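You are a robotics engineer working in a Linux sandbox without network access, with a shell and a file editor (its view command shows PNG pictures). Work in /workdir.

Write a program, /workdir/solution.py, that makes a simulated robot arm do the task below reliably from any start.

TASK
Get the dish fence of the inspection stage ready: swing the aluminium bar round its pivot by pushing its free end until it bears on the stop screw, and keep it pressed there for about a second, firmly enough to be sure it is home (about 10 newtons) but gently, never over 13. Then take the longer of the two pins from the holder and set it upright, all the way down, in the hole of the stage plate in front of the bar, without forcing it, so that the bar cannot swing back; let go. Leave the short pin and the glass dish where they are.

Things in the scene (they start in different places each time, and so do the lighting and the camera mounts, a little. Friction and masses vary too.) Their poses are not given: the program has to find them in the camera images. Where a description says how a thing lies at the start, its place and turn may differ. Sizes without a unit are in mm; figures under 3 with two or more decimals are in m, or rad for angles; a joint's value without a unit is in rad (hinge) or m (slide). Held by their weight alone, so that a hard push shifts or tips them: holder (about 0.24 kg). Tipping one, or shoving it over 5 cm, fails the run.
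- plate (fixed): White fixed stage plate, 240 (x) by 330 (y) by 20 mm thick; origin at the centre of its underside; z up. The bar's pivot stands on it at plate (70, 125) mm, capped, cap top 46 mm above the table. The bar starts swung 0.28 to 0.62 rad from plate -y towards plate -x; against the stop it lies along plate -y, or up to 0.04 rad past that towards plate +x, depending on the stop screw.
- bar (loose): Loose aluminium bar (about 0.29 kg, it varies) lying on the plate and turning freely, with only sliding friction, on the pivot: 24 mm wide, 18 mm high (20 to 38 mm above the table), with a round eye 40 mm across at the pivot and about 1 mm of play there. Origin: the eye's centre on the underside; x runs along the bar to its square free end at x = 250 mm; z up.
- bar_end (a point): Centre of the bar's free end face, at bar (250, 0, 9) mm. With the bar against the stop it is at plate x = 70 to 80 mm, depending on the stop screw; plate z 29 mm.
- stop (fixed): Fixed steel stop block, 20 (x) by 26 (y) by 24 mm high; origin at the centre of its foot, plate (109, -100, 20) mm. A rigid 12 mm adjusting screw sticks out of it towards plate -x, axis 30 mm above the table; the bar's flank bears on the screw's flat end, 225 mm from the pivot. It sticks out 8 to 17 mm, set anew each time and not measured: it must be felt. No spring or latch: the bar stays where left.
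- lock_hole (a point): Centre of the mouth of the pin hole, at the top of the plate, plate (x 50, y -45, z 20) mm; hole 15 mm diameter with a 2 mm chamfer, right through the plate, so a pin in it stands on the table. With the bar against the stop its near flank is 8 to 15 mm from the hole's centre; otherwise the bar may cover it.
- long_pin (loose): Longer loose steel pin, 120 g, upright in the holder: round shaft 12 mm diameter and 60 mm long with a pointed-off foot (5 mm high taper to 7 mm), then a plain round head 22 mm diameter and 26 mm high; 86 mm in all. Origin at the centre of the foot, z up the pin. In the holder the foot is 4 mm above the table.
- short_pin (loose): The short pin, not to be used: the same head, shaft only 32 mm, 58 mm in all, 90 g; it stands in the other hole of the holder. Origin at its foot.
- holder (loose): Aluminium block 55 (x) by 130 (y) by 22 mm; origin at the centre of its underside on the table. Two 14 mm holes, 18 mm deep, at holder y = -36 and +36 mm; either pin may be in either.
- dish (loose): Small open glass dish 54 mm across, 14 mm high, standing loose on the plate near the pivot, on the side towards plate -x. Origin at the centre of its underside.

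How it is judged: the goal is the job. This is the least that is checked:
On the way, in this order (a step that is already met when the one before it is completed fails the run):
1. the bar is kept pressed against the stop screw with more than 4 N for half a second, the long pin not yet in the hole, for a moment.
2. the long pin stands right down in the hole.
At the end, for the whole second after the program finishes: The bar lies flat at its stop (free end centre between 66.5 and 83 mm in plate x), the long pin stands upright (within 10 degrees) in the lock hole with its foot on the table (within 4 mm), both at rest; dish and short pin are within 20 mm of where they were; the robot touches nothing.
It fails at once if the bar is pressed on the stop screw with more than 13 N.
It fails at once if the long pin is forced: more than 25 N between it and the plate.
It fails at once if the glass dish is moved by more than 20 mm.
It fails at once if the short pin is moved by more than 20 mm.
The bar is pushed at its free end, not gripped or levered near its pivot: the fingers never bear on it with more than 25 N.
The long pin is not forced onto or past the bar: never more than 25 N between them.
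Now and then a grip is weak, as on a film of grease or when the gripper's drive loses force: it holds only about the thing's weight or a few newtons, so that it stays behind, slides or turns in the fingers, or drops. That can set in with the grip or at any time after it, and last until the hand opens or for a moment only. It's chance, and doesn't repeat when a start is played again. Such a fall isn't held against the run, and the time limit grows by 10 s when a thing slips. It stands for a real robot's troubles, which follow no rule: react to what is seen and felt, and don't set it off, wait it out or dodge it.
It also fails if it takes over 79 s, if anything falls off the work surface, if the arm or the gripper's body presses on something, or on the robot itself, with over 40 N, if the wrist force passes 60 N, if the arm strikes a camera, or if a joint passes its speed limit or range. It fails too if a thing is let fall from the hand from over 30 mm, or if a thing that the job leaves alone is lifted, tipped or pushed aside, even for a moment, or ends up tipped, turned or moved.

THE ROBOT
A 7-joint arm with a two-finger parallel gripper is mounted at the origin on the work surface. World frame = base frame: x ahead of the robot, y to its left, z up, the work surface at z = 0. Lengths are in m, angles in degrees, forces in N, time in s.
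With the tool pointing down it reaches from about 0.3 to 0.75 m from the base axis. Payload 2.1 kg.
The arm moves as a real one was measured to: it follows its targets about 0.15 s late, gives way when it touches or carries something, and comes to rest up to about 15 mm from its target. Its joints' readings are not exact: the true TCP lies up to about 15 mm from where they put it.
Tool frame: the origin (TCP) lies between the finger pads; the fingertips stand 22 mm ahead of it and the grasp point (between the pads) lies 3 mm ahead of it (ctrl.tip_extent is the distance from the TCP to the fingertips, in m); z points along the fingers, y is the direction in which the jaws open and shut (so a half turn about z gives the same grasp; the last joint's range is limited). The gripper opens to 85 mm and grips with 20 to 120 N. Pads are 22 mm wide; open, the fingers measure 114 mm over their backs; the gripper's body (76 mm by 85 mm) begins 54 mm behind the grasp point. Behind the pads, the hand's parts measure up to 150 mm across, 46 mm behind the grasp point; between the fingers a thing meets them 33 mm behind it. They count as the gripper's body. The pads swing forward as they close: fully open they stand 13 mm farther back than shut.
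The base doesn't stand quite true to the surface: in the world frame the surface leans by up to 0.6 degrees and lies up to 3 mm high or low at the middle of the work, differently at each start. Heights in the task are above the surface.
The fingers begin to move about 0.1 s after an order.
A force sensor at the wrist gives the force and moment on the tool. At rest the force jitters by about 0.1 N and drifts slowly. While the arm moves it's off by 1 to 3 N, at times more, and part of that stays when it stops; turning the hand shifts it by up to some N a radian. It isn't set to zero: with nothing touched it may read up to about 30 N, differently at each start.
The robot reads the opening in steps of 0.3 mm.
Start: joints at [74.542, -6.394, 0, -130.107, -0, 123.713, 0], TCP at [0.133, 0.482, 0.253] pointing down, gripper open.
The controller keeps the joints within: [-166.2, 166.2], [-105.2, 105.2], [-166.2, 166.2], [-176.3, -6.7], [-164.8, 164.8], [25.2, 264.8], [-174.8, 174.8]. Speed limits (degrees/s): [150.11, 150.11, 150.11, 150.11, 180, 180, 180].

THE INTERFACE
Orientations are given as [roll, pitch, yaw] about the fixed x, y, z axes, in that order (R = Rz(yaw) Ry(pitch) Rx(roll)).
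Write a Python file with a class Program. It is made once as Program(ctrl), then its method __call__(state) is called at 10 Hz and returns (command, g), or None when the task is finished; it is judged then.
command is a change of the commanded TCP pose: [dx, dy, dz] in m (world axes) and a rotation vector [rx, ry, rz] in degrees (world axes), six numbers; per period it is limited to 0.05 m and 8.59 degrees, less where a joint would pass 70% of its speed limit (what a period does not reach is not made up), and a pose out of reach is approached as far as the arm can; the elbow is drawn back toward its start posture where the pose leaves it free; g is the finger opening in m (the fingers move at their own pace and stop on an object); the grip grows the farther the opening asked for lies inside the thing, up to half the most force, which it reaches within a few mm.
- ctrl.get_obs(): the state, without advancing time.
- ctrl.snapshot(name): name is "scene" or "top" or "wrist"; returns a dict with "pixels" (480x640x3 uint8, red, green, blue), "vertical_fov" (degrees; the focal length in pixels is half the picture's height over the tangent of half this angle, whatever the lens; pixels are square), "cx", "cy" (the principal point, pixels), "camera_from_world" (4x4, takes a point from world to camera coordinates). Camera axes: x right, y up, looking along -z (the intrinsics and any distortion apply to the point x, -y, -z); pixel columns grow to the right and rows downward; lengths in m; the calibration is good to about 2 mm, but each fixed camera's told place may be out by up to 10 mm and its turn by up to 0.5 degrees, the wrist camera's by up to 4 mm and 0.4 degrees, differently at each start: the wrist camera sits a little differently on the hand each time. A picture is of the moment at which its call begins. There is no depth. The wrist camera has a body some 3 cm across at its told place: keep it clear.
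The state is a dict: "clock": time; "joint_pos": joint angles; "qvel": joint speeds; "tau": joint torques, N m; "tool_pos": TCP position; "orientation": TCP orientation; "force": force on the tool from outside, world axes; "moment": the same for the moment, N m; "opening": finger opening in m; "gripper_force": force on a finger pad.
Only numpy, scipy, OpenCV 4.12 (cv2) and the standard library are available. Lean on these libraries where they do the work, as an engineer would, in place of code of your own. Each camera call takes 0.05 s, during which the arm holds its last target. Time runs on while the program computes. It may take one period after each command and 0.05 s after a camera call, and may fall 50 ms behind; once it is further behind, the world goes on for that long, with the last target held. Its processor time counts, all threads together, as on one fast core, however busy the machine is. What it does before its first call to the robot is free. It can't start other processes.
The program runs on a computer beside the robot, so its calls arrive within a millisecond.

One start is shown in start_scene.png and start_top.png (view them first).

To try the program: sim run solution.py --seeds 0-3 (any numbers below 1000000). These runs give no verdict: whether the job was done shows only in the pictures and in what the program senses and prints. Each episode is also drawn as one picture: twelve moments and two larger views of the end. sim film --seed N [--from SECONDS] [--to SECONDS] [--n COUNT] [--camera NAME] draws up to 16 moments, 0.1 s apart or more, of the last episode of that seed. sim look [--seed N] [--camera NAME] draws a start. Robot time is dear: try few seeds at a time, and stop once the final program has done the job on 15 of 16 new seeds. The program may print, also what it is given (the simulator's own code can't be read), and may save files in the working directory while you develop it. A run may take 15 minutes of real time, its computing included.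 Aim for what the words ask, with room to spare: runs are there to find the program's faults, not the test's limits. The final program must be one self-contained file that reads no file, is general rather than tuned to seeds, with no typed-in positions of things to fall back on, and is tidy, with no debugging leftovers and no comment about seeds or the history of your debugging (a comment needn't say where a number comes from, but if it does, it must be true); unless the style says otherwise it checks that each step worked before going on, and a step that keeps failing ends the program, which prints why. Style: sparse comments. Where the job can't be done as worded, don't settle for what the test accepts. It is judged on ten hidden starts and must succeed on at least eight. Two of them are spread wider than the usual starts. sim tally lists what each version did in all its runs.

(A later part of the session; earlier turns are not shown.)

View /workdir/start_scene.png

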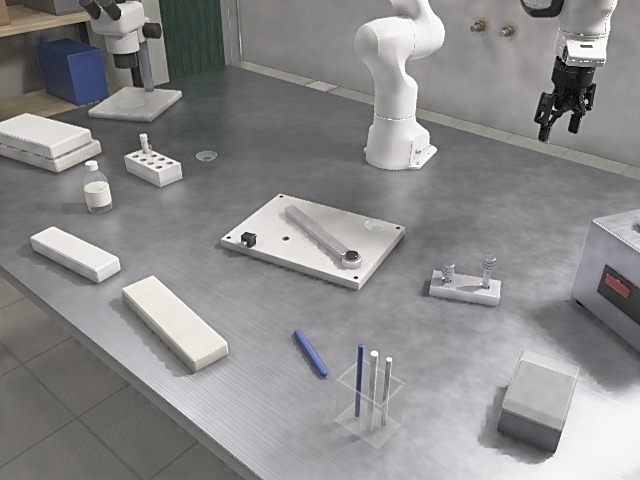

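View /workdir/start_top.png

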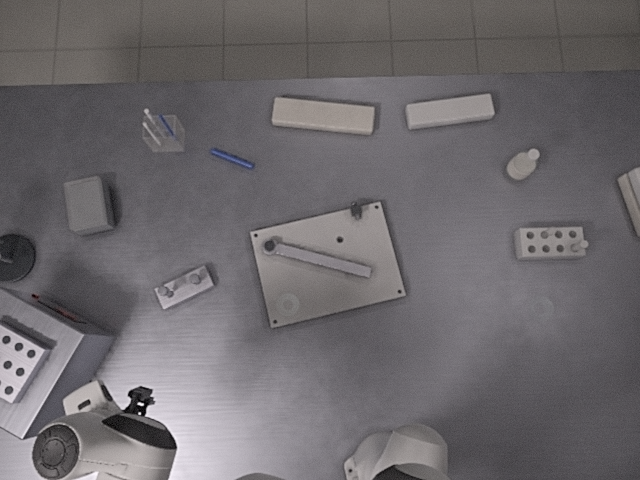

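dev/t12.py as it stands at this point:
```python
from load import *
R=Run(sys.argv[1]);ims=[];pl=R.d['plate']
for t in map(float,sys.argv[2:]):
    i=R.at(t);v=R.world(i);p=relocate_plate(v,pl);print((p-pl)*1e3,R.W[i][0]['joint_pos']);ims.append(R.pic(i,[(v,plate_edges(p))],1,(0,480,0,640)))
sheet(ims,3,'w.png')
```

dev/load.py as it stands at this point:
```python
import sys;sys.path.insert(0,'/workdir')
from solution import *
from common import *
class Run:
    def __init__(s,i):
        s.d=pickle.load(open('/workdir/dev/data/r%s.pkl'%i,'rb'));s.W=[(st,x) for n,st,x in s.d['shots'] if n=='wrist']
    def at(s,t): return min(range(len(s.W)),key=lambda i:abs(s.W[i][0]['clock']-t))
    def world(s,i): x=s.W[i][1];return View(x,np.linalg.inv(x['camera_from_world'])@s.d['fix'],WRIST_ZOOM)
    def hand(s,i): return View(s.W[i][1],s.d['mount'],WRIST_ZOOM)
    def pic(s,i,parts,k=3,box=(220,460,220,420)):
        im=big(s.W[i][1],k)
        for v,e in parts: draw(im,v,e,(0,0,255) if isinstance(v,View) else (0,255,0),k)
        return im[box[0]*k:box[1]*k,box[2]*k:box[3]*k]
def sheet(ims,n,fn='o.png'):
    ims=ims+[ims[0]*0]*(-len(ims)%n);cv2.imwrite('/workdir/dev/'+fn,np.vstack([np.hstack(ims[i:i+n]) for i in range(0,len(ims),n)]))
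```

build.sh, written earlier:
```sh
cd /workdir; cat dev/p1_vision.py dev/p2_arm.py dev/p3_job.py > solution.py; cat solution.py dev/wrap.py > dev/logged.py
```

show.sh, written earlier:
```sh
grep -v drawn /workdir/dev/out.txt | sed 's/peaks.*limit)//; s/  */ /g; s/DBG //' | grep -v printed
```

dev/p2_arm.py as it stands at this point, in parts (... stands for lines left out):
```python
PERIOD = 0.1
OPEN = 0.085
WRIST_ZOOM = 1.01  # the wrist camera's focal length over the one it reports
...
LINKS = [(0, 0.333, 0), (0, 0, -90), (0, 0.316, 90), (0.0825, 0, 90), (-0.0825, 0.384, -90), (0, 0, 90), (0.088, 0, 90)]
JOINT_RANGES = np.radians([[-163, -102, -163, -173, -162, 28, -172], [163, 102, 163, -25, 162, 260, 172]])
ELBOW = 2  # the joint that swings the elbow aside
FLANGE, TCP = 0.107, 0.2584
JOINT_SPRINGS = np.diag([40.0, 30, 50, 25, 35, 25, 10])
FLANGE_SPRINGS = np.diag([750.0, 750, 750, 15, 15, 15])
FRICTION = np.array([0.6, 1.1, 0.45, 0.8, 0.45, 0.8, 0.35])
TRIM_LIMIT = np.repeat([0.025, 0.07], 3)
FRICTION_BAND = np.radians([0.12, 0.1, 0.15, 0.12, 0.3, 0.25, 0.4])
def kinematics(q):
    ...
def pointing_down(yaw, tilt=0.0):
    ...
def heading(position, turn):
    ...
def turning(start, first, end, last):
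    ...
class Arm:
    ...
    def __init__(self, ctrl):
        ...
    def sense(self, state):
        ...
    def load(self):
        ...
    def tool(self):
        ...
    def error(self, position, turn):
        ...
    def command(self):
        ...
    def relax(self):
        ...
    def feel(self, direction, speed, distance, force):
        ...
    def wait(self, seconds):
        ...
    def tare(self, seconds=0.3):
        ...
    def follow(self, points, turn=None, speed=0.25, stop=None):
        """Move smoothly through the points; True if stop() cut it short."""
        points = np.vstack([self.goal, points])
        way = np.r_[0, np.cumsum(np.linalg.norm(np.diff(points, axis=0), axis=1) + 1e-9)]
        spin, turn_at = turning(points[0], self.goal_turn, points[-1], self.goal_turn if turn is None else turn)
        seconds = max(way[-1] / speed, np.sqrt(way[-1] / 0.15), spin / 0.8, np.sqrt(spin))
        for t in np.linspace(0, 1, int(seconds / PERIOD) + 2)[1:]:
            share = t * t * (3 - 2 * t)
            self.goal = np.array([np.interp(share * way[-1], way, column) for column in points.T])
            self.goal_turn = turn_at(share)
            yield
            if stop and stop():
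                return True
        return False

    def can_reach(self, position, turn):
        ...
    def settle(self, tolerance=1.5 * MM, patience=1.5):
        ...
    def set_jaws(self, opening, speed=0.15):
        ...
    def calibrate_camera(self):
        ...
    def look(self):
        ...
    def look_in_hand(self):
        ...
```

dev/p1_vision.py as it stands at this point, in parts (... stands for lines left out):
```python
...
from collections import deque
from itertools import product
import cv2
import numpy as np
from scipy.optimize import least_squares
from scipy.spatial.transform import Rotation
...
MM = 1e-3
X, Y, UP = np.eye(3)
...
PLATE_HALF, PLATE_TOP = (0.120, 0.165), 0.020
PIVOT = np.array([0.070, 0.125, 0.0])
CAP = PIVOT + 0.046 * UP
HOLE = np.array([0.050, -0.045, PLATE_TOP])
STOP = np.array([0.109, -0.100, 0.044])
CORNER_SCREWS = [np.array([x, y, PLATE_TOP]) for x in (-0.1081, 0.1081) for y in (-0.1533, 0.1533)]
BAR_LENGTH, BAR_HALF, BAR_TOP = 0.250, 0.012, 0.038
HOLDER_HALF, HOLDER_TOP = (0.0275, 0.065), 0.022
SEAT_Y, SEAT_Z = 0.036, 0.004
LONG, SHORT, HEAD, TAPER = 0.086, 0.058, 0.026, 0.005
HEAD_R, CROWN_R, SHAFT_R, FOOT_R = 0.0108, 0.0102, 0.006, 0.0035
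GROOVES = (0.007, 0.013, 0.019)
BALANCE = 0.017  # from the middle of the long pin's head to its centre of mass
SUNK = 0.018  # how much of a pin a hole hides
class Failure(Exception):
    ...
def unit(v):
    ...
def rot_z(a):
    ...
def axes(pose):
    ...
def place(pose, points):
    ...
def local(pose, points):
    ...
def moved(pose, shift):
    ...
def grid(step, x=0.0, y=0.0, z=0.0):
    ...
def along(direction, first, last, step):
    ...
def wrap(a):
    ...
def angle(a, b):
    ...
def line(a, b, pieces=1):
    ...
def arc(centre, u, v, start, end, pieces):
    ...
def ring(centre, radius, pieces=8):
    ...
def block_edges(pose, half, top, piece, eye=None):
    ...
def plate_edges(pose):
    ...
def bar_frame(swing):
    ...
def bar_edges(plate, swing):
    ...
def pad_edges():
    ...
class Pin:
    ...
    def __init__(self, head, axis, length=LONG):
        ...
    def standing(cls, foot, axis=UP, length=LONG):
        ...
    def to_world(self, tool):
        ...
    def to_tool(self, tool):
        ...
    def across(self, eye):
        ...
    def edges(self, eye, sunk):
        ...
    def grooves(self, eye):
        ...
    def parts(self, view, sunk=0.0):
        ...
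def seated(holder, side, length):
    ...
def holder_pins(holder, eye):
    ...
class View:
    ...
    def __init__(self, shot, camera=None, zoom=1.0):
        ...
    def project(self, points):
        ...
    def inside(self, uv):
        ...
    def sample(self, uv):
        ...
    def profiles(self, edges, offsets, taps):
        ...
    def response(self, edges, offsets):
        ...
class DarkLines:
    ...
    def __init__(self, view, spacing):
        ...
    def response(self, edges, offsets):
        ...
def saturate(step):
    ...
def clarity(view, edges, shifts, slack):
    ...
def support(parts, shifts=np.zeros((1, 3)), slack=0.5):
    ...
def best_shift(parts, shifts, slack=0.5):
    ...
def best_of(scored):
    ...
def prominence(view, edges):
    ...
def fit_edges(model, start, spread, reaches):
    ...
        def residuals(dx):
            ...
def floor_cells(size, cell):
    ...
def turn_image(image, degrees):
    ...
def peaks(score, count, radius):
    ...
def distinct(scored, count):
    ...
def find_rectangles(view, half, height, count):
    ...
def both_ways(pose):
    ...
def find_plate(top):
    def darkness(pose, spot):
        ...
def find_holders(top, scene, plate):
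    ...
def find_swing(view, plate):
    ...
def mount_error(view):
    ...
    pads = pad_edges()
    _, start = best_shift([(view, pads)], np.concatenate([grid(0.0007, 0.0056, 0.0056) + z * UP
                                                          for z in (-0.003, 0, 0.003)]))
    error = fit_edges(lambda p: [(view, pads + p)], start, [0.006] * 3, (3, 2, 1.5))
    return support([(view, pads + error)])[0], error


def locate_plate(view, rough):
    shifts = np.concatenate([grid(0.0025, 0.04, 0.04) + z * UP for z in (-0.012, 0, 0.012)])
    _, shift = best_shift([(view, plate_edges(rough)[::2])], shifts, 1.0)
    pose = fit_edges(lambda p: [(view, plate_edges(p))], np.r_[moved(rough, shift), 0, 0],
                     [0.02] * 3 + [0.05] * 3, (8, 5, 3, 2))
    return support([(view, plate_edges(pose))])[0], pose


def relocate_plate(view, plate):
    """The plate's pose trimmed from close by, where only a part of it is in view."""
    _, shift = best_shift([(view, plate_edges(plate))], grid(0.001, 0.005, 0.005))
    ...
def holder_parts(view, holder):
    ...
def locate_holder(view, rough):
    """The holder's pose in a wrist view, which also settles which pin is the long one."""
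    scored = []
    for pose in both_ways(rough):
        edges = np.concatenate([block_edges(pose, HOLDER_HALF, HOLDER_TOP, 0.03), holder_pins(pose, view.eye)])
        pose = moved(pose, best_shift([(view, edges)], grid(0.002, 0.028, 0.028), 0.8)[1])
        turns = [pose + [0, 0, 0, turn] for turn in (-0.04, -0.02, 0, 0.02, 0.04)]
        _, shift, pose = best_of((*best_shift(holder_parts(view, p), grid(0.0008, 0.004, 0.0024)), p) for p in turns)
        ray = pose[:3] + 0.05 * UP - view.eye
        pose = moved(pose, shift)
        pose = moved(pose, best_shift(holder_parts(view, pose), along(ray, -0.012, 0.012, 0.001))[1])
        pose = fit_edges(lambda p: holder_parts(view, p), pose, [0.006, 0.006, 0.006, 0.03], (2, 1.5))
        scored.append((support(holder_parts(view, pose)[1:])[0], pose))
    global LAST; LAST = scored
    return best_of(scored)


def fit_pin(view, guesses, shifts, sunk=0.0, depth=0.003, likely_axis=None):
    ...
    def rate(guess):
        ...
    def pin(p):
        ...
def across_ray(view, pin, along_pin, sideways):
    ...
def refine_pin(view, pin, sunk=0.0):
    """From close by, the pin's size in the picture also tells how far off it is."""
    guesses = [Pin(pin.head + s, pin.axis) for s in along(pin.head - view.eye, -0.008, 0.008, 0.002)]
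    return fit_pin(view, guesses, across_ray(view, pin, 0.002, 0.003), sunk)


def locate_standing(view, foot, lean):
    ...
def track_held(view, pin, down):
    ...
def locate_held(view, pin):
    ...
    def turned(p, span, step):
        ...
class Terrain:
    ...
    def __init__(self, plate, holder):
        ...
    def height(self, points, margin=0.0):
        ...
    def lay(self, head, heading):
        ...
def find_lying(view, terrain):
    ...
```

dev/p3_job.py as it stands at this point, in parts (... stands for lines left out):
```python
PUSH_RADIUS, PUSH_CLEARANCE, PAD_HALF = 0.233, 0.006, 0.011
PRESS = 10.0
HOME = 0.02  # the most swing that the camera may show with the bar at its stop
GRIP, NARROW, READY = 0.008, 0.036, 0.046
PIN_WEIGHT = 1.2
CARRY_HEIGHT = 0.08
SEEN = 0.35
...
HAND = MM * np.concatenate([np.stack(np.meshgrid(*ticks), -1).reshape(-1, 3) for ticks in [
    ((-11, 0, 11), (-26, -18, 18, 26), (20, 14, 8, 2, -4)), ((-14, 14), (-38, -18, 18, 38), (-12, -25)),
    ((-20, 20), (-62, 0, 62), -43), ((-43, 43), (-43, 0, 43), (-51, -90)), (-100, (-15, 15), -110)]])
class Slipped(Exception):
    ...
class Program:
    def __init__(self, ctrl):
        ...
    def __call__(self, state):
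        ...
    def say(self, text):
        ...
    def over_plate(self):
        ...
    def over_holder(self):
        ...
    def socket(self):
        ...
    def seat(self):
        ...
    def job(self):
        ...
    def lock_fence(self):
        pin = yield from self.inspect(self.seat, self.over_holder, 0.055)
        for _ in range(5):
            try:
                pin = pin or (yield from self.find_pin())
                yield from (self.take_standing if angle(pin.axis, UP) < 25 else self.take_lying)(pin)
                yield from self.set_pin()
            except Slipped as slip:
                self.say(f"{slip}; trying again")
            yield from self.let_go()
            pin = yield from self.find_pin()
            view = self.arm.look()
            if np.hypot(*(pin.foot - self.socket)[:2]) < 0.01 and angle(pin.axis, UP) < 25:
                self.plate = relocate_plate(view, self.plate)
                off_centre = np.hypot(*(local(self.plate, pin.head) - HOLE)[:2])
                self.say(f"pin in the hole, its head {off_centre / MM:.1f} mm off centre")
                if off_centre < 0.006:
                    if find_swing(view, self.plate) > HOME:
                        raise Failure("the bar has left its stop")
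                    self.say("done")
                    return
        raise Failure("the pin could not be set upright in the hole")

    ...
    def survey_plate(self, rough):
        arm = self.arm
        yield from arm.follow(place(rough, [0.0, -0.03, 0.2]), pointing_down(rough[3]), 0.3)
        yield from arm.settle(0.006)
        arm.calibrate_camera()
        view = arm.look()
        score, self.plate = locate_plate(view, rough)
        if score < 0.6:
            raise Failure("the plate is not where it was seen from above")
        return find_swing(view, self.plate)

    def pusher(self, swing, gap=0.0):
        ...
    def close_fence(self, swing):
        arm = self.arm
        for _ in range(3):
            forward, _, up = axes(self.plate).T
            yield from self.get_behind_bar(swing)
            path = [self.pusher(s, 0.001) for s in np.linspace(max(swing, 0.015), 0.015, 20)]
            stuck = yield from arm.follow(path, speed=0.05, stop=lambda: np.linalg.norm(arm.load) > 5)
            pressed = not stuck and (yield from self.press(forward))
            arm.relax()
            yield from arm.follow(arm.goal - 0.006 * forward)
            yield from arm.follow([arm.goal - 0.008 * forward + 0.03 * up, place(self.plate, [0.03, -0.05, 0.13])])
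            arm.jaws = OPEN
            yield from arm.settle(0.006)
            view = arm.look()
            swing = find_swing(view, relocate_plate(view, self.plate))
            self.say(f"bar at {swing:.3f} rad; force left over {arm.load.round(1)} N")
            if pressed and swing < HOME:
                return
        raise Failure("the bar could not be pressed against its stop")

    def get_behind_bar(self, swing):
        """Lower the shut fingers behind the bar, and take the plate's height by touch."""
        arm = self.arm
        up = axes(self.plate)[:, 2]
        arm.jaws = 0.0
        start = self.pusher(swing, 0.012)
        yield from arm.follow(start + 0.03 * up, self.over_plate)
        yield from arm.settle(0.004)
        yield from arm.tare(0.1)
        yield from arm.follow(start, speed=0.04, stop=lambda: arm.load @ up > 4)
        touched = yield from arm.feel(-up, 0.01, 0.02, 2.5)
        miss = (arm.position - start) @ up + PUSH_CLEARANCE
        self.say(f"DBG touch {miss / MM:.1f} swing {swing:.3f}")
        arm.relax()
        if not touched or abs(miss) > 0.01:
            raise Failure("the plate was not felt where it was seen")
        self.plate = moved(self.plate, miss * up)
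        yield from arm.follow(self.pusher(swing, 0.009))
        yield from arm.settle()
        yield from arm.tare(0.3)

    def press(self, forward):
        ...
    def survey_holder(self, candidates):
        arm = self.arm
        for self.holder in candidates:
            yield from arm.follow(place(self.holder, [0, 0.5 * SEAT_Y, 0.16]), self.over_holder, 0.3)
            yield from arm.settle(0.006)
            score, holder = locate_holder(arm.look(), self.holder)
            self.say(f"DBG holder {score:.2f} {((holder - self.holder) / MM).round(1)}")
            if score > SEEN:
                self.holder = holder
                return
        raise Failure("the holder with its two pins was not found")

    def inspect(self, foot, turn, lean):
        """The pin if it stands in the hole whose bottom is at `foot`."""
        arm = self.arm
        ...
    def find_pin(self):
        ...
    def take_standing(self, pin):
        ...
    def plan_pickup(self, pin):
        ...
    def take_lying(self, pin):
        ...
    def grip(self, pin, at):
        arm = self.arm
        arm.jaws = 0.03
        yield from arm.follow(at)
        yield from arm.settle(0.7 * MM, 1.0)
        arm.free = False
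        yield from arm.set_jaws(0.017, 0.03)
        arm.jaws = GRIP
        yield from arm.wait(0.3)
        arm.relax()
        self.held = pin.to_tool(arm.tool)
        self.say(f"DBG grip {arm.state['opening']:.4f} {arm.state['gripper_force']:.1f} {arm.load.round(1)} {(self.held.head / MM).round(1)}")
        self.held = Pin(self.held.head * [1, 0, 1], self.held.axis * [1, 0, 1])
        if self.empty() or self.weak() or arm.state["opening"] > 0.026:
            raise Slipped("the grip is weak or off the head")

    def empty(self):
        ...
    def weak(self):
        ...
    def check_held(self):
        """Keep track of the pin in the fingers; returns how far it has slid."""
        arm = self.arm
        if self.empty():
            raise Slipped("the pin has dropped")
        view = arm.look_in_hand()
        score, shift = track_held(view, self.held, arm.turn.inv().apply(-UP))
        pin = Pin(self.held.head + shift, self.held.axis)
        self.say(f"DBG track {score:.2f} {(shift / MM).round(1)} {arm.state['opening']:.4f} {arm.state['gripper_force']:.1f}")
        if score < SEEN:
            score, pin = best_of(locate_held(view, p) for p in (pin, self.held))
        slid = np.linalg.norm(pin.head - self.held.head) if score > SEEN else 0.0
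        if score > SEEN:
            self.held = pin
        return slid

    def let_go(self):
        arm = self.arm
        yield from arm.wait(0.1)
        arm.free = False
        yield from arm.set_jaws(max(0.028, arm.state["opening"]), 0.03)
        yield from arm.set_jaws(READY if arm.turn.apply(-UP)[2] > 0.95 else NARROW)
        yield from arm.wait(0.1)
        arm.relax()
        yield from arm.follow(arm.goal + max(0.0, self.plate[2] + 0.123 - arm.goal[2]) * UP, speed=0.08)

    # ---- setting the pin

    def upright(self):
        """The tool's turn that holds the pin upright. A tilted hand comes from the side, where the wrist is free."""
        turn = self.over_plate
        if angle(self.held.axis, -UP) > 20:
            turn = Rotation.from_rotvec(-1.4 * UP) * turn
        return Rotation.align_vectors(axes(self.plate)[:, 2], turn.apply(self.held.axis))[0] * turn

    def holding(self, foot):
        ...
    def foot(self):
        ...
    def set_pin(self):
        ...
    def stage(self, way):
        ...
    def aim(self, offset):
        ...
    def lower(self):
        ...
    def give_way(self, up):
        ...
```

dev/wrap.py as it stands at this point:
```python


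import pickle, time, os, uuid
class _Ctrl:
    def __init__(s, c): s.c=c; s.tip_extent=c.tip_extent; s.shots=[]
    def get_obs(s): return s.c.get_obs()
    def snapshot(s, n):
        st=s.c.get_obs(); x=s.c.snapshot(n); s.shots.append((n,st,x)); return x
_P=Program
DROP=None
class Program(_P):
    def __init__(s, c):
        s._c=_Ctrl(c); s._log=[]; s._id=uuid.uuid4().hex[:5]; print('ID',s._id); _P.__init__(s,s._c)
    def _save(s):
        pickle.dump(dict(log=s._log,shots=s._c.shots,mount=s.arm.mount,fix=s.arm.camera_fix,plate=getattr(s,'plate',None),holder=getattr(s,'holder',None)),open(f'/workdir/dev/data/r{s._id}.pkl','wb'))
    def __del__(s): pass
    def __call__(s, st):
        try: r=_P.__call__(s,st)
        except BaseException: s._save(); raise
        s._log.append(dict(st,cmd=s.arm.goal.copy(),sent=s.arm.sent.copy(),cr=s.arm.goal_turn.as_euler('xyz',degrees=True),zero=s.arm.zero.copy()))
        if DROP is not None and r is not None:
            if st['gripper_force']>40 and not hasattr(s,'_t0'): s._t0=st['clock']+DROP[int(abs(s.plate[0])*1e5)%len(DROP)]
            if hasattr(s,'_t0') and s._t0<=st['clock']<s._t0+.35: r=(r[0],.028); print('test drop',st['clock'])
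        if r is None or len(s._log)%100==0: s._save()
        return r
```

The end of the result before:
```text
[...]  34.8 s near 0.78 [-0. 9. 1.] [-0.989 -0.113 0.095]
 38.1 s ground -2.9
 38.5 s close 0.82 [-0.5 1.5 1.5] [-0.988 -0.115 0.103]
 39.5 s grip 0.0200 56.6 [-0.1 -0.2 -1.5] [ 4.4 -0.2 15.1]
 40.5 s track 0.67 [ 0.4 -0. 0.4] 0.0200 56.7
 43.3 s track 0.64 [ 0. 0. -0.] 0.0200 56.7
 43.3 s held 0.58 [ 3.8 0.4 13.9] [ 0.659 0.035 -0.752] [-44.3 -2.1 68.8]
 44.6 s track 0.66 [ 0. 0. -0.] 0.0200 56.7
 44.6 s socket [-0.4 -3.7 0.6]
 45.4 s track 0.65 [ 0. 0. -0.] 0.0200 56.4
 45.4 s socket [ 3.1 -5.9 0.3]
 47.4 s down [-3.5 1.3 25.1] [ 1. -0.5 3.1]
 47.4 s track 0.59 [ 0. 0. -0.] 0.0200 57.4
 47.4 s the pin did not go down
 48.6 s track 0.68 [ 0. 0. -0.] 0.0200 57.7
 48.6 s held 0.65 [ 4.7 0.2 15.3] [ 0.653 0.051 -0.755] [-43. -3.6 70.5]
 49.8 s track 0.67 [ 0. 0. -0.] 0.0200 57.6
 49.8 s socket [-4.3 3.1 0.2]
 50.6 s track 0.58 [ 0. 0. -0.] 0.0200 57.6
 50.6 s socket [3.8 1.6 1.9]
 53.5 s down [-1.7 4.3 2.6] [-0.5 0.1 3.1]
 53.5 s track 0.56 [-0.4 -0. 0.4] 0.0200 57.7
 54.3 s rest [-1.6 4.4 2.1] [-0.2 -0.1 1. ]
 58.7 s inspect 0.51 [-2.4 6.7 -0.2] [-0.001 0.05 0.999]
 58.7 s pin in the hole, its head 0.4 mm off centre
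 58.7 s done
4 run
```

```bash
cd /workdir/dev; python3 t12.py db98f 43.3 44.7 45.5 49.9 50.7 53.5; python3 - <<'E'
from load import *
for r in('7b44f','db98f'):
  for l in Run(r).d['log'][::2]:
    if np.abs(l['qvel']).max()>70 or (r=='db98f' and 43<l['clock']<48): print(round(l['clock'],1),l['joint_pos'].round(),l['qvel'].round(),((l['tool_pos']-l['cmd'])*1e3).round(),((l['sent']-l['cmd'])*1e3).round())
E
grep drawn out.txt
```

View /workdir/dev/w.png

```text
[ 2.49  0.99  0.77  0.15 -5.83 -0.08] [  36.16   25.69  -36.08 -117.84  -34.66  128.54  120.5 ]
[ 0.59 -2.18  0.65 -0.14 -0.22  4.99] [  26.88   33.29  -27.98 -106.49  -33.28  124.36  117.54]
[ 3.6  -3.91  1.4  -6.36 -1.17 -0.7 ] [  24.17   34.8   -25.79 -104.66  -33.55  124.06  116.82]
[ 0.78 -3.6   0.11 -2.97 -0.21  6.64] [  19.11   33.14  -19.6  -103.51  -36.9   120.11  118.99]
[ 0.91 -3.56  1.11 -3.52 -0.39 -0.17] [  18.72   34.01  -18.98 -103.24  -36.83  120.13  118.86]
[ 0.34 -3.19  0.2  -0.16 -0.19  7.08] [  18.46   36.67  -18.86 -102.31  -36.54  121.78  119.99]
30.4 [  19.   23.   -2. -100.    7.  112.   24.] [-10.  60.   1.  85.  27. -66.  20.] [-37. -25.  18.] [-2.  3.  2.]
30.6 [ 17.  36.  -1. -82.  13.  98.  28.] [-16.  67.   7.  93.  28. -67.  27.] [-28. -19.   9.] [-2.  3.  3.]
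30.8 [ 14.  48.   1. -64.  18.  86.  34.] [-15.  56.  12.  85.  16. -47.  24.] [-14.  -6.  -4.] [-2.  3.  3.]
51.6 [  2.  34.  12. -79.  15. 103.  45.] [  0. -79.  -9. -65. -11.  64.  -0.] [129.  65.  70.] [-3. -3.  2.]
51.8 [  3.  18.  10. -95.  11. 116.  48.] [ 11. -69. -13. -93. -31.  66.  37.] [141.  81. 127.] [-4. -3.  2.]
52.0 [   5.    7.    7. -116.    1.  129.   58.] [   6.  -36.  -16. -128.  -66.   50.   60.] [64. 90. 81.] [-4. -3.  3.]
52.2 [   5.    5.    3. -136.  -15.  141.   72.] [ -3.  -2. -19. -33. -94.  50.  80.] [-28.  58. -26.] [-4. -1.  3.]
52.4 [   5.    3.    0. -137.  -34.  144.   88.] [ -3. -10. -10.  -0. -92.   0.  82.] [-21.  50.   7.] [ 3. -0. -0.]
52.6 [   4.    4.   -2. -137.  -51.  144.  105.] [ -1.  19. -10.   3. -75.  -0.  74.] [-20.  37.  19.] [-1. -4.  1.]
61.4 [  10.   17.  -14. -127.  -57.  155.   99.] [-23.  -7.   6. -12.  34.  38. -82.] [ 2. -2. -1.] [-3.  3.  3.]
61.6 [   4.   16.  -11. -129.  -46.  161.   79.] [ -38.   -4.   29.   -8.   68.   21. -121.] [ 0. -2. -1.] [-3.  3.  4.]
61.8 [  -4.   15.   -3. -130.  -32.  163.   53.] [ -45.   -1.   43.   -0.   76.   -0. -126.] [-0. -0.  0.] [ 0. -1.  2.]
62.0 [ -13.   15.    5. -129.  -19.  161.   30.] [ -32.    1.   30.   15.   45.  -36. -103.] [-2. -1.  1.] [ 1. -0.  0.]
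62.2 [ -17.   16.   10. -125.  -12.  153.   11.] [-15.   9.  17.  23.  24. -39. -77.] [-2. -3.  4.] [1. 0. 0.]
32.5 [  -1.    7.    6. -137.   74.  162.   80.] [  9.  -3.  13.  -8.  74.  40. -16.] [ 2. -2. -1.] [-5. -0.  4.]
32.8 [   1.    6.    8. -137.   90.  169.   75.] [ 10.   0.   7.   0.  83.  31. -39.] [-1. -1. -0.] [ 3. -1. -1.]
33.0 [   3.    7.    9. -135.  108.  174.   64.] [ 11.   5.  -3.  15.  90.  21. -60.] [-4. -0.  1.] [ 2. -2. -1.]
41.0 [  51.   11.  -37. -133.  114.  173.   70.] [ -23.    4.   28.   -0. -107.   -0.   96.] [-17. -14.   2.] [-1. -0. -1.]
41.2 [  48.   12.  -34. -133.   90.  173.   91.] [  -6.    5.    5.    0. -126.  -10.  106.] [-21. -23.   3.] [-0.  4. -1.]
41.4 [  47.   13.  -35. -132.   65.  166.  110.] [   0.   10.  -14.   20. -122.  -51.   86.] [-4. 22.  3.] [3. 4. 0.]
41.6 [  46.   15.  -38. -127.   45.  155.  121.] [-17.   8. -13.  24. -80. -60.  21.] [10. 46.  2.] [2. 3. 1.]
43.2 [  36.   26.  -36. -118.  -34.  129.  120.] [ -0.   0.   1.  -2. -11.   0.   3.] [-1. -2. -0.] [ 2. -0.  5.]
43.5 [  36.   26.  -36. -118.  -35.  129.  120.] [-0.  0.  1. -0. -1. -0. -0.] [-6.  2.  3.] [1. 2. 2.]
43.7 [  35.   26.  -35. -117.  -35.  128.  120.] [-13.   2.  11.   7.  -0.  -2.   0.] [-17.   6.   7.] [2. 1. 2.]
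43.9 [  32.   27.  -32. -115.  -35.  128.  120.] [-14.  12.  10.  17.   3.  -4.  -6.] [-19.   4.  10.] [2. 1. 2.]
44.1 [  30.   30.  -31. -111.  -34.  127.  119.] [-11.  16.   8.  20.   6.  -6.  -7.] [-10.   1.   6.] [2. 2. 1.]
44.3 [  28.   33.  -29. -108.  -33.  126.  118.] [-6.  8.  5. 11.  2. -5. -2.] [ 0. -1.  1.] [2. 2. 1.]
44.5 [  27.   33.  -28. -107.  -33.  125.  118.] [-2. -0.  3.  2.  0. -4.  0.] [ 2. -1. -1.] [-1.  4.  5.]
44.8 [  27.   33.  -28. -106.  -33.  124.  118.] [-1. -0.  1.  0.  0. -0. -0.] [-4.  5.  6.] [ 5.  3. -1.]
45.0 [  26.   34.  -27. -106.  -33.  124.  117.] [-10.   4.   7.   5.   0.  -0.  -3.] [-4.  4.  6.] [4. 2. 0.]
45.2 [  24.   35.  -26. -105.  -33.  124.  117.] [-2.  4.  1.  4. -0. -0.  0.] [-2. -1. -0.] [3. 1. 3.]
45.4 [  24.   35.  -26. -105.  -33.  124.  117.] [-0.  0.  1. -0. -2. -0. -0.] [-2.  6. -1.] [6. 1. 1.]
45.7 [  24.   35.  -26. -105.  -34.  124.  117.] [-4.  0.  1.  1.  0. -0. -1.] [-2.  5. -1.] [5. 1. 1.]
45.9 [  23.   35.  -25. -104.  -34.  124.  117.] [-1. -0.  2.  1. -0. -1.  0.] [-1.  0.  1.] [6. 1. 1.]
46.1 [  23.   35.  -25. -104.  -34.  124.  117.] [ 0.  0.  1. -0. -2. -0. -0.] [-0.  1.  3.] [ 6.  1. -0.]
46.3 [  23.   35.  -25. -104.  -35.  124.  117.] [-1. -0.  1. -0. -1.  0. -0.] [0. 1. 3.] [ 5.  2. -2.]
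46.5 [  23.   35.  -25. -104.  -35.  124.  117.] [-0. -0.  1.  0. -1. -0.  0.] [ 1. -0.  1.] [2. 3. 0.]
46.7 [  23.   35.  -25. -104.  -35.  124.  117.] [-1. -1.  1. -1. -0.  0.  2.] [1. 0. 0.] [0. 3. 1.]
46.9 [  22.   35.  -24. -105.  -35.  124.  117.] [-2. -1.  2. -0. -1. -0.  2.] [ 1. -0.  2.] [ 3.  2. -2.]
47.1 [  22.   35.  -24. -105.  -35.  124.  117.] [-0. -0.  1. -0. -2. -0.  1.] [ 2. -1.  0.] [-2.  3.  1.]
47.3 [  22.   34.  -24. -105.  -36.  124.  118.] [-2. -1.  2. -1.  0.  0.  1.] [ 2. -0.  1.] [-2.  3.  0.]
47.5 [  22.   34.  -23. -105.  -36.  124.  118.] [-1. -0.  1.  0. -0. -0. -0.] [-0. -0. -8.] [-2.  2.  3.]
47.7 [  22.   34.  -23. -105.  -36.  123.  118.] [-1. -1.  1.  2. -1. -4. -0.] [ -0.   0. -14.] [-4.  1.  4.]
47.9 [  22.   33.  -23. -104.  -36.  122.  118.] [-1. -5.  1. -0. -2. -5. -0.] [10. -3. -8.] [-1.  2.  3.]
56.5 [   7.   22.  -14. -117.  -35.  144.   90.] [-32. -14.  19. -18.  29.  33. -85.] [ 3. -2. -3.] [-1.  8.  0.]
56.7 [   0.   20.   -9. -119.  -26.  148.   70.] [ -38.   -6.   29.   -5.   50.   11. -108.] [ 1. -0. -3.] [-1.  7.  1.]
56.9 [  -7.   19.   -4. -120.  -16.  148.   48.] [ -33.   -2.   27.    1.   44.   -0. -100.] [-1.  0. -1.] [ 2.  5. -2.]
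57.1 [ -12.   20.    1. -118.  -10.  145.   31.] [-19.   6.  16.  21.  23. -39. -72.] [-2. -1.  2.] [ 2.  5. -2.]
seed 1 drawn, picture: /workdir/pics/film_54_1.png
seed 2 drawn, picture: /workdir/pics/film_54_2.png
seed 3 drawn, picture: /workdir/pics/film_54_3.png
seed 4 drawn, picture: /workdir/pics/film_54_4.png
```

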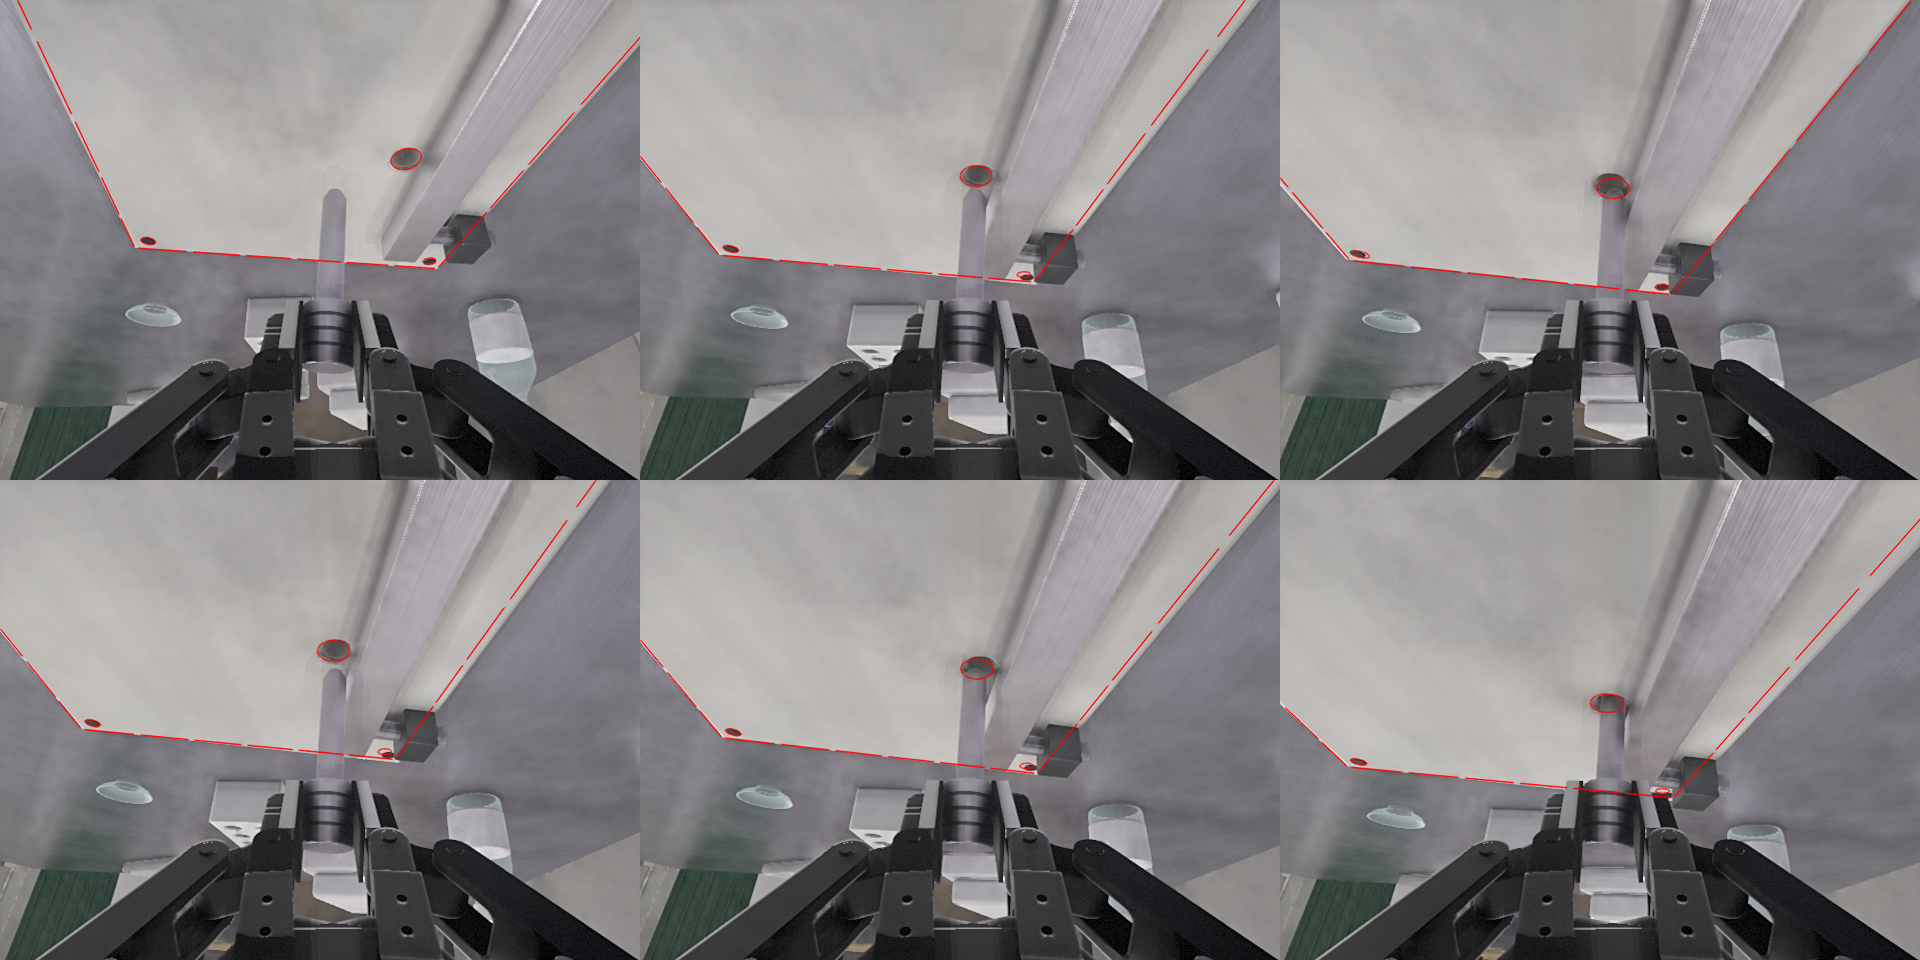

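```bash
cd /workdir/dev; python3 - <<'E'
from load import *
for l in Run('7b44f').d['log']:
    if 50.3<l['clock']<53.3: print(round(l['clock'],2),l['joint_pos'].round(),(l['tool_pos']*1e3).round(),(l['cmd']*1e3).round(),l['cr'].round(),l['orientation'].round())
E
```

```text
50.37 [  5.  62.  13. -54.  16.  86.  42.] [622. 245.  85.] [618. 244. 125.] [180.  40. -32.] [-179.   40.  -31.]
50.47 [  4.  61.  13. -54.  16.  85.  43.] [622. 244. 102.] [618. 244. 139.] [180.  40. -32.] [-179.   40.  -31.]
50.57 [  4.  59.  13. -54.  16.  84.  43.] [622. 244. 119.] [618. 244. 150.] [180.  40. -32.] [-179.   40.  -31.]
50.67 [  4.  58.  13. -54.  16.  83.  44.] [621. 243. 133.] [618. 244. 157.] [180.  40. -32.] [-180.   39.  -31.]
50.77 [  4.  57.  13. -54.  16.  82.  44.] [620. 243. 146.] [618. 244. 160.] [180.  40. -32.] [-180.   39.  -31.]
50.87 [  4.  56.  14. -54.  16.  81.  45.] [619. 242. 155.] [616. 242. 160.] [180.  39. -33.] [-180.   39.  -31.]
51.02 [  4.  56.  14. -54.  16.  80.  45.] [619. 242. 161.] [610. 237. 160.] [180.  38. -33.] [180.  39. -32.]
51.12 [  4.  56.  14. -54.  16.  81.  45.] [618. 242. 160.] [601. 228. 160.] [180.  35. -34.] [180.  39. -32.]
51.22 [  4.  55.  14. -56.  16.  82.  45.] [619. 241. 157.] [589. 216. 160.] [180.  31. -36.] [-180.   39.  -32.]
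51.32 [  3.  52.  14. -61.  16.  86.  45.] [619. 238. 155.] [575. 201. 160.] [180.  27. -37.] [-180.   37.  -33.]
51.42 [  3.  48.  13. -67.  16.  91.  45.] [623. 234. 163.] [558. 184. 160.] [180.  22. -39.] [-178.   34.  -34.]
51.52 [  2.  41.  13. -73.  16.  97.  45.] [636. 225. 190.] [540. 166. 160.] [180.  17. -42.] [-175.   29.  -34.]
51.62 [  2.  34.  12. -79.  15. 103.  45.] [649. 212. 230.] [520. 147. 160.] [180.  11. -44.] [-172.   21.  -35.]
51.72 [  2.  26.  11. -86.  13. 110.  45.] [654. 197. 268.] [500. 126. 160.] [180.   5. -46.] [-169.   14.  -36.]
51.82 [  3.  18.  10. -95.  11. 116.  48.] [645. 181. 287.] [504.  99. 160.] [180.  -1. -49.] [-169.    8.  -39.]
51.92 [   4.   12.    8. -105.    7.  123.   52.] [623. 163. 282.] [511.  71. 161.] [180.  -8. -51.] [-170.    3.  -43.]
52.02 [   5.    7.    7. -116.    1.  129.   58.] [583. 133. 243.] [519.  43. 161.] [179. -14. -54.] [-175.   -1.  -46.]
52.12 [   6.    5.    5. -129.   -6.  134.   64.] [525.  87. 174.] [526.  17. 162.] [179. -19. -56.] [178.  -4. -49.]
52.22 [   5.    5.    3. -136.  -15.  141.   72.] [504.  50. 137.] [532.  -8. 163.] [179. -25. -58.] [176.  -9. -51.]
52.32 [   5.    4.    1. -137.  -25.  144.   80.] [513.  25. 141.] [539. -29. 156.] [179. -30. -60.] [177. -15. -53.]
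52.42 [   5.    3.    0. -137.  -34.  144.   88.] [525.   2. 156.] [545. -47. 149.] [179. -34. -62.] [178. -21. -56.]
52.52 [   5.    3.   -1. -137.  -43.  144.   97.] [531. -19. 163.] [550. -63. 143.] [179. -38. -63.] [178. -26. -58.]
52.62 [   4.    4.   -2. -137.  -51.  144.  105.] [534. -37. 158.] [554. -74. 138.] [179. -40. -64.] [179. -31. -59.]
52.72 [   4.    7.   -2. -137.  -58.  144.  111.] [537. -52. 145.] [557. -81. 135.] [179. -42. -65.] [179. -34. -61.]
52.82 [   4.    9.   -3. -135.  -63.  142.  116.] [541. -67. 134.] [557. -84. 134.] [179. -43. -65.] [178. -37. -62.]
52.92 [   4.   11.   -3. -134.  -66.  141.  120.] [546. -78. 129.] [557. -84. 134.] [179. -43. -65.] [177. -39. -63.]
53.02 [   5.   12.   -4. -133.  -68.  140.  122.] [551. -83. 128.] [557. -84. 134.] [179. -43. -65.] [177. -41. -63.]
53.12 [   5.   13.   -4. -132.  -68.  139.  123.] [554. -84. 128.] [559. -83. 134.] [179. -42. -65.] [177. -41. -63.]
```

```bash
cd /workdir/dev; python3 - <<'E'
s=open('p2_arm.py').read()
a=s.index("        for t in np.linspace(0, 1, int(seconds");b=s.index("            if stop and stop()")
s=s[:a]+'''
        def pose_at(t):
            share = t * t * (3 - 2 * t)
            return np.array([np.interp(share * way[-1], way, column) for column in points.T]), turn_at(share)

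        t, q = 0.0, np.radians(self.state["joint_pos"])
        while t < 1:
            dt = min(1 - t, 1.000001 / (int(seconds / PERIOD) + 1))
            position, next_turn = pose_at(t + dt)
            twist = np.r_[position - self.goal, (next_turn * self.goal_turn.inv()).as_rotvec()]
            dq = np.linalg.pinv(kinematics(q)[1]) @ twist
            slowing = np.clip(np.abs(dq / PERIOD / JOINT_SPEEDS).max(), 1, 8)
            t, q = t + dt / slowing, q + dq / slowing
            self.goal, self.goal_turn = pose_at(t)
            yield
'''+s[b:]
s=s.replace("ELBOW = 2","JOINT_SPEEDS = 0.42 * np.radians([150, 150, 150, 150, 180, 180, 180])\nELBOW = 2")
s=s.replace("while t < 1:","while t < 1 - 1e-9:").replace("1.000001 /","1 /")
s=s.replace('''"""Move smoothly through the points; True if stop() cut it short."""''','''"""Move smoothly through the points, slowing where a joint would race; True if stop() cut it short."""''')
open('p2_arm.py','w').write(s)

s=open('p1_vision.py').read()
s=s.replace("    global LAST; LAST = scored\n","    global LAST; LAST = scored  # DBG\n")
s=s.replace('''def locate_plate(view, rough):
    shifts = np.concatenate([grid(0.0025, 0.04, 0.04) + z * UP for z in (-0.012, 0, 0.012)])
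    _, shift = best_shift([(view, plate_edges(rough)[::2])], shifts, 1.0)
    pose = fit_edges(lambda p: [(view, plate_edges(p))], np.r_[moved(rough, shift), 0, 0],
                     [0.02] * 3 + [0.05] * 3, (8, 5, 3, 2))
''','''def locate_plate(view, rough, span):
    """The plate's whole pose, from a wrist view that shows much of it."""
    shifts = np.concatenate([grid(span / 16, span, span) + z * span * UP for z in (-0.3, 0, 0.3)])
    _, shift = best_shift([(view, plate_edges(rough)[::2])], shifts, 1.0)
    pose = fit_edges(lambda p: [(view, plate_edges(p))], moved(rough, shift), [0.02] * 3 + [0.05] * 3, (8, 5, 3, 2))
''')
s=s.replace("along(pin.head - view.eye, -0.008, 0.008, 0.002)","along(pin.head - view.eye, -0.01, 0.01, 0.002)")
open('p1_vision.py','w').write(s)

s=open('p3_job.py').read()
s=s.replace("locate_plate(view, rough)","locate_plate(view, np.r_[rough, 0, 0], 0.04)")
s=s.replace("            swing = find_swing(view, relocate_plate(view, self.plate))\n","            self.plate = relocate_plate(view, self.plate)\n            swing = find_swing(view, self.plate)\n")
s=s.replace('''        if score > SEEN:
            self.held = pin

    def aim''','''        if score > SEEN:
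            self.held = pin
        if self.skewed():
            before = self.plate
            score, self.plate = locate_plate(arm.look(), self.plate, 0.014)
            self.say(f"DBG skew {score:.2f} {((self.plate - before) / MM).round(1)}")

    def aim''')
s=s.replace('''        if angle(self.held.axis, -UP) > 20:
''','''        if self.skewed():
''').replace('''    def upright(self):''','''    def skewed(self):
        return angle(self.held.axis, -UP) > 20

    def upright(self):''')
s=s.replace('''        for _ in range(5):
            try:''','''        surveyed = self.plate
        for _ in range(5):
            try:''').replace('''            yield from self.let_go()
''','''            yield from self.let_go()
            self.plate = surveyed
''')
a=s.index("        arm.free = False\n        yield from arm.set_jaws(0.017");b=s.index("        arm.relax()\n        self.held = pin.to_tool")
s=s[:a]+'''        arm.free = False
        for again in range(3):
            if again:
                self.say("the grip feels weak; gripping again")
                yield from arm.set_jaws(0.028, 0.04)
                yield from arm.wait(0.2)
            yield from arm.set_jaws(0.017, 0.03)
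            arm.jaws = GRIP
            yield from arm.wait(0.3)
            if self.empty() or not self.weak():
                break
'''+s[b:]
open('p3_job.py','w').write(s)
s=open('wrap.py').read()
open('wrap.py','w').write(s.replace("st['gripper_force']>40 and","st['gripper_force']>40 and st['opening']>.01 and").replace("s._t0=st['clock']+DROP[int(abs(s.plate[0])*1e5)%len(DROP)]","s._t0=st['clock']+DROP[0]"))
E
sh build.sh; cat > t15.py <<'E'
from load import *
R=Run('db98f');pl=R.d['plate']
for t in(43.3,44.7,45.5,49.9,50.7):
    s,p=locate_plate(R.world(R.at(t)),pl,.014);print(s,(p-pl)*1e3,(place(p,HOLE)-place(pl,HOLE))*1e3)
E
python3 t15.py; OMP_NUM_THREADS=1 python3 t14.py "[{},dict(HOLDER_HALF=(.027,.0645)),dict(HOLDER_HALF=(.0265,.064))]" | tail -9
cd ..; : > dev/out.txt; i=15; for t in 0.9 2.0 2.7 5.6 7.0; do sed "s/^DROP=None/DROP=[$t]/" dev/logged.py > dev/drop.py; sim run dev/drop.py --seeds $i >> dev/out.txt; i=$((i+1)); done; sh dev/show.sh | grep -v 'touch\|contact\|pressed\|bar at\|test drop\| run$'
```

```text
0.4429656 [ 1.64  2.94  2.67  8.51 -1.85 -8.47] [1.93 3.32 3.09]
0.42284468 [ 2.27  1.58  3.18  5.53 -5.14 -6.81] [2.44 1.91 3.72]
0.41686606 [ 1.78  2.11  3.44  9.57 -5.03 -9.56] [2.1  2.59 4.08]
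0.42161068 [  2.34   1.39   3.46   7.4   -5.33 -10.12] [2.54 1.8  4.13]
0.40806293 [ 2.75  1.5   3.27  4.96 -5.75 -8.88] [2.84 1.83 3.92]
{}
[ 0.5   0.17  0.6   0.31  0.82  0.8   0.77  0.62  3.11  2.96 -0.66  0.09 -0.85  0.92]
[0.45 0.11 0.41 0.21 0.66 0.65 0.6  0.52 2.05 2.49 1.63 1.74 0.69 0.64]
{'HOLDER_HALF': (0.027, 0.0645)}
[ 0.5   0.17  0.58  0.3   0.81  0.79  0.77  0.62  1.86 -0.22 -0.98  0.07 -0.82  0.92]
[0.45 0.11 0.48 0.15 0.66 0.65 0.61 0.52 2.15 2.5  1.58 2.03 0.56 0.64]
{'HOLDER_HALF': (0.0265, 0.064)}
[ 0.49  0.16  0.6   0.32  0.81  0.79  0.77  0.62  0.71 -0.53 -0.81  0.03 -0.82  0.92]
[0.4  0.13 0.41 0.17 0.58 0.65 0.6  0.52 2.   2.07 2.62 2.02 0.74 0.64]
seed 15: ran (38.38 s, 1.52 s of it while the program computed)
 : {'wrist_N': 10.43, 'joint_speed': 0.31}
 ID 7ad11
 18.3 s holder 0.53 [ 6.8 5.4 2.6 14.4]
 19.5 s inspect 0.68 [-0.2 0.3 0.6] [-0.003 0.003 1. ]
 21.0 s close 0.86 [-2.3 1.6 1.5] [-0.011 0. 1. ]
 23.1 s grip 0.0203 58.6 [-0.1 0.3 0.2] [-1. 0.1 -0.2]
 23.6 s track 0.61 [-0. 0. -0.] 0.0203 58.6
 24.8 s track 0.57 [-0.1 -0. 24. ] 0.0190 58.7
 27.6 s track 0.66 [ 0. -0. 0.6] 0.0190 58.7
 27.6 s held 0.72 [ 1.3 0.2 28. ] [-0.019 -0.007 -1. ] [ 2.7 0.7 101. ]
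 29.1 s track 0.67 [ 0. -0. 0.6] 0.0190 58.7
 29.1 s socket [ 0.2 -0.7 -0.1]
 30.2 s track 0.68 [-0. 0. -0.] 0.0190 58.7
 30.2 s socket [ 0. 0. -0.]
 34.2 s down [ 0.5 0.2 -5. ] [-0.2 -0.1 3.4]
 34.2 s track 0.74 [-0. 0. -0.6] 0.0190 59.0
 34.9 s rest [ 1.2 0.3 -4.3] [ 0.1 -0.1 0.5]
 36.7 s inspect 0.58 [-1.7 0.2 2.1] [-0.008 0.016 1. ]
 36.7 s pin in the hole, its head 1.1 mm off centre
 36.7 s done
seed 16: ran (50.55 s, 1.75 s of it while the program computed)
 : {'wrist_N': 10.15, 'joint_speed': 0.38}
 ID ff827
 20.2 s holder 0.49 [ 9.8 6.1 -2.8 11.9]
 21.8 s inspect 0.63 [-1.5 1. 0.8] [-0.005 0.013 1. ]
 23.3 s close 0.86 [-2.1 1.2 1.6] [-0.006 0.014 1. ]
 25.4 s grip 0.0207 58.6 [ 0. -0.3 0.3] [-0.9 0.3 -0.1]
 25.9 s track 0.68 [-0. 0. -0.6] 0.0207 58.6
 27.1 s track 0.67 [ 0. 0. -0.] 0.0207 58.6
 27.9 s the pin has dropped; trying again
 30.2 s inspect 0.55 [-15.1 4. 4.1] [-0.26 0.024 0.965]
 33.6 s close 0.85 [-2.2 2.8 -1.7] [-0.218 0.049 0.975]
 35.4 s grip 0.0203 58.5 [-0.8 -0.9 1.3] [-0.6 -0. 0.3]
 35.9 s track 0.61 [ 0. 0. -0.] 0.0203 58.6
 37.2 s track 0.60 [-0.2 -0. 0.6] 0.0203 58.6
 40.3 s track 0.72 [ 0. 0. -0.6] 0.0203 58.6
 40.3 s held 0.73 [ 0.6 -0. 2.2] [ 0.052 -0.012 -0.999] [-3.2 0.8 75.1]
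 41.8 s track 0.74 [ 0. 0. -0.6] 0.0203 58.6
 41.8 s socket [0.5 0.9 0.3]
 42.7 s track 0.72 [-0. -0. 0.6] 0.0203 58.6
 42.7 s socket [ 0.1 -0. 0. ]
 46.1 s down [ 0.2 0.4 -0.2] [-0.3 0.6 3.7]
 46.1 s track 0.76 [ 0. 0. -0.] 0.0203 58.9
 46.9 s rest [ 0.5 0.4 -0.1] [-0.2 0.2 1. ]
 48.9 s inspect 0.70 [0.2 0.7 0. ] [0.002 0.017 1. ]
 48.9 s pin in the hole, its head 0.5 mm off centre
 48.9 s done
seed 17: ran (57.11 s, 2.36 s of it while the program computed)
 : {'wrist_N': 10.22, 'joint_speed': 0.46}
 ID 5e668
 19.3 s holder 0.46 [ 8.5 6.7 1.6 15.9]
 20.8 s inspect 0.63 [-0.6 0.9 0.9] [-0.002 0.008 1. ]
 22.3 s close 0.87 [-2.4 0.9 2.8] [-0.006 0.001 1. ]
 24.4 s grip 0.0203 58.6 [0. 0. 0.8] [-0.9 0.3 0.1]
 24.9 s track 0.74 [-0. -0. 0.6] 0.0203 58.6
 26.1 s track 0.76 [ 0. -0. -0.] 0.0203 58.6
 27.6 s the pin has dropped; trying again
 29.9 s lying 0.81 [-27.6 344.7 16.6] [-0.75 -0.659 0.061]
 35.1 s near 0.85 [-4.7 6.3 -2.4] [-0.707 -0.7 0.101]
 38.2 s ground 0.7
 38.7 s close 0.88 [-1. 0.9 2.5] [-0.709 -0.698 0.102]
 40.6 s grip 0.0200 59.1 [ 0.2 0.2 -0.2] [ 6.3 0.8 15.5]
 41.7 s track 0.68 [-0.4 -0. -0.4] 0.0200 59.0
 44.6 s track 0.81 [-0.4 -0. 0.5] 0.0200 59.0
 44.6 s held 0.74 [ 4.8 0.1 14.9] [ 0.652 -0.01 -0.758] [-42.8 0.9 70.2]
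 44.6 s skew 0.46 [ 2. 3.3 2.7 11.8 -3.2 -12. ]
 45.9 s track 0.71 [ 0. -0. -0.] 0.0200 59.0
 45.9 s socket [ 0.4 -0.5 0.4]
 47.3 s track 0.70 [ 0. -0. -0.] 0.0200 59.0
 47.3 s socket [-0. -0. 0.]
 50.7 s down [ 0.1 -0.4 -0.6] [-0.8 0.3 3.3]
 50.7 s track 0.62 [ 0. -0. -0.] 0.0200 59.2
 51.4 s rest [ 0.5 -0.6 -0.6] [-0.3 0. 0.7]
 55.4 s inspect 0.67 [-0.5 2.1 0.3] [-0.002 0.016 1. ]
 55.4 s pin in the hole, its head 1.7 mm off centre
 55.4 s done
seed 18: ran (48.7 s, 2.4 s of it while the program computed)
 : {'wrist_N': 9.96, 'joint_speed': 0.31}
 ID 140db
 17.2 s holder 0.50 [3.7 7. 0.3 7. ]
 18.5 s inspect 0.54 [-0.9 0.9 1.6] [-0.02 0.005 1. ]
 20.1 s close 0.77 [-1.2 0.9 -0.4] [-0.022 0.003 1. ]
 21.3 s grip 0.0203 58.7 [0.1 0.1 1.1] [ 0. -0.2 0. ]
 21.8 s track 0.82 [ 0. -0. -0.] 0.0203 58.6
 23.0 s track 0.88 [ 0. -0. -0.] 0.0203 58.6
 25.7 s track 0.79 [-0. 0. -0.] 0.0203 58.6
 25.7 s held 0.78 [ 0.5 -0.1 0.7] [-0.028 0.006 -1. ] [ 2.5 -0.5 73.7]
 27.1 s track 0.04 [ 0. -0. 0.6] 0.0281 0.0
 27.1 s socket [ 0. -0.1 -0. ]
 28.9 s the pin has dropped; trying again
 31.2 s inspect 0.53 [-10.5 11.5 -1.8] [-0.167 0.171 0.971]
 31.2 s pin in the hole, its head 14.2 mm off centre
 34.3 s close 0.79 [ 1.3 3.4 -0.6] [-0.157 0.181 0.971]
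 35.8 s grip 0.0207 58.5 [-0.4 -0.4 1.7] [-0.3 -0. 0.5]
 36.3 s track 0.80 [ 0.1 0. -0.6] 0.0207 58.6
 37.6 s track 0.82 [ 0. 0. -0.] 0.0207 58.5
 38.4 s track 0.82 [ 0. 0. -0.] 0.0207 58.6
 38.4 s held 0.82 [-0.7 0. -1. ] [-0.008 -0.014 -1. ] [-0.1 1.1 72. ]
 39.7 s track 0.83 [ 0. 0. -0.] 0.0207 58.6
 39.7 s socket [0.3 0.6 0.1]
 40.7 s track 0.84 [ 0. 0. -0.] 0.0207 58.6
 40.7 s socket [-0.1 0.1 0. ]
 44.0 s down [ 0.2 0.6 -0.1] [-0.3 -0. 3.2]
 44.0 s track 0.80 [ 0. -0. -0.] 0.0207 58.8
 44.7 s rest [ 0.2 1.1 -0. ] [ 0.1 -0.1 1.1]
 47.0 s inspect 0.62 [-0.9 0.5 0.1] [-0.004 0.054 0.999]
 47.0 s pin in the hole, its head 0.3 mm off centre
 47.0 s done
seed 19: ran (37.13 s, 1.48 s of it while the program computed)
 : {'wrist_N': 10.07, 'joint_speed': 0.28}
 ID fa5a4
 19.1 s holder 0.62 [ 4. 8. 0.4 -2.4]
 20.6 s inspect 0.63 [-1.5 1.4 1.5] [-0.002 0.003 1. ]
 22.3 s close 0.82 [-1.1 1.3 0.3] [-0.014 0.006 1. ]
 24.4 s grip 0.0203 58.6 [0.5 0.2 0.3] [-0.9 0.1 0.1]
 24.9 s track 0.80 [-0. 0. -0.6] 0.0203 58.6
 26.1 s track 0.82 [-0. -0. 0.6] 0.0203 58.6
 28.2 s track 0.82 [-0. 0. -0.] 0.0203 58.6
 28.2 s held 0.76 [-0.2 -0.2 1.1] [-0.019 -0.003 -1. ] [ 1.2 0. 74.1]
 29.3 s track 0.83 [ 0. -0. 0.6] 0.0203 58.6
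 29.3 s socket [0.2 0.1 0.2]
 30.5 s track 0.82 [-0. 0. -0.6] 0.0203 58.6
 30.5 s socket [ 0.1 -0.2 -0.2]
 33.0 s down [ 1.3 0.5 20.1] [-0.2 0.3 4.6]
 33.0 s track 0.65 [ 0.1 -0. 21. ] 0.0193 59.2
 33.7 s rest [ 0.5 0.6 -0.8] [0.2 0. 1.7]
 35.4 s inspect 0.64 [-1.1 0.6 2.7] [-0. 0.061 0.998]
 35.4 s pin in the hole, its head 0.6 mm off centre
 35.4 s done
```

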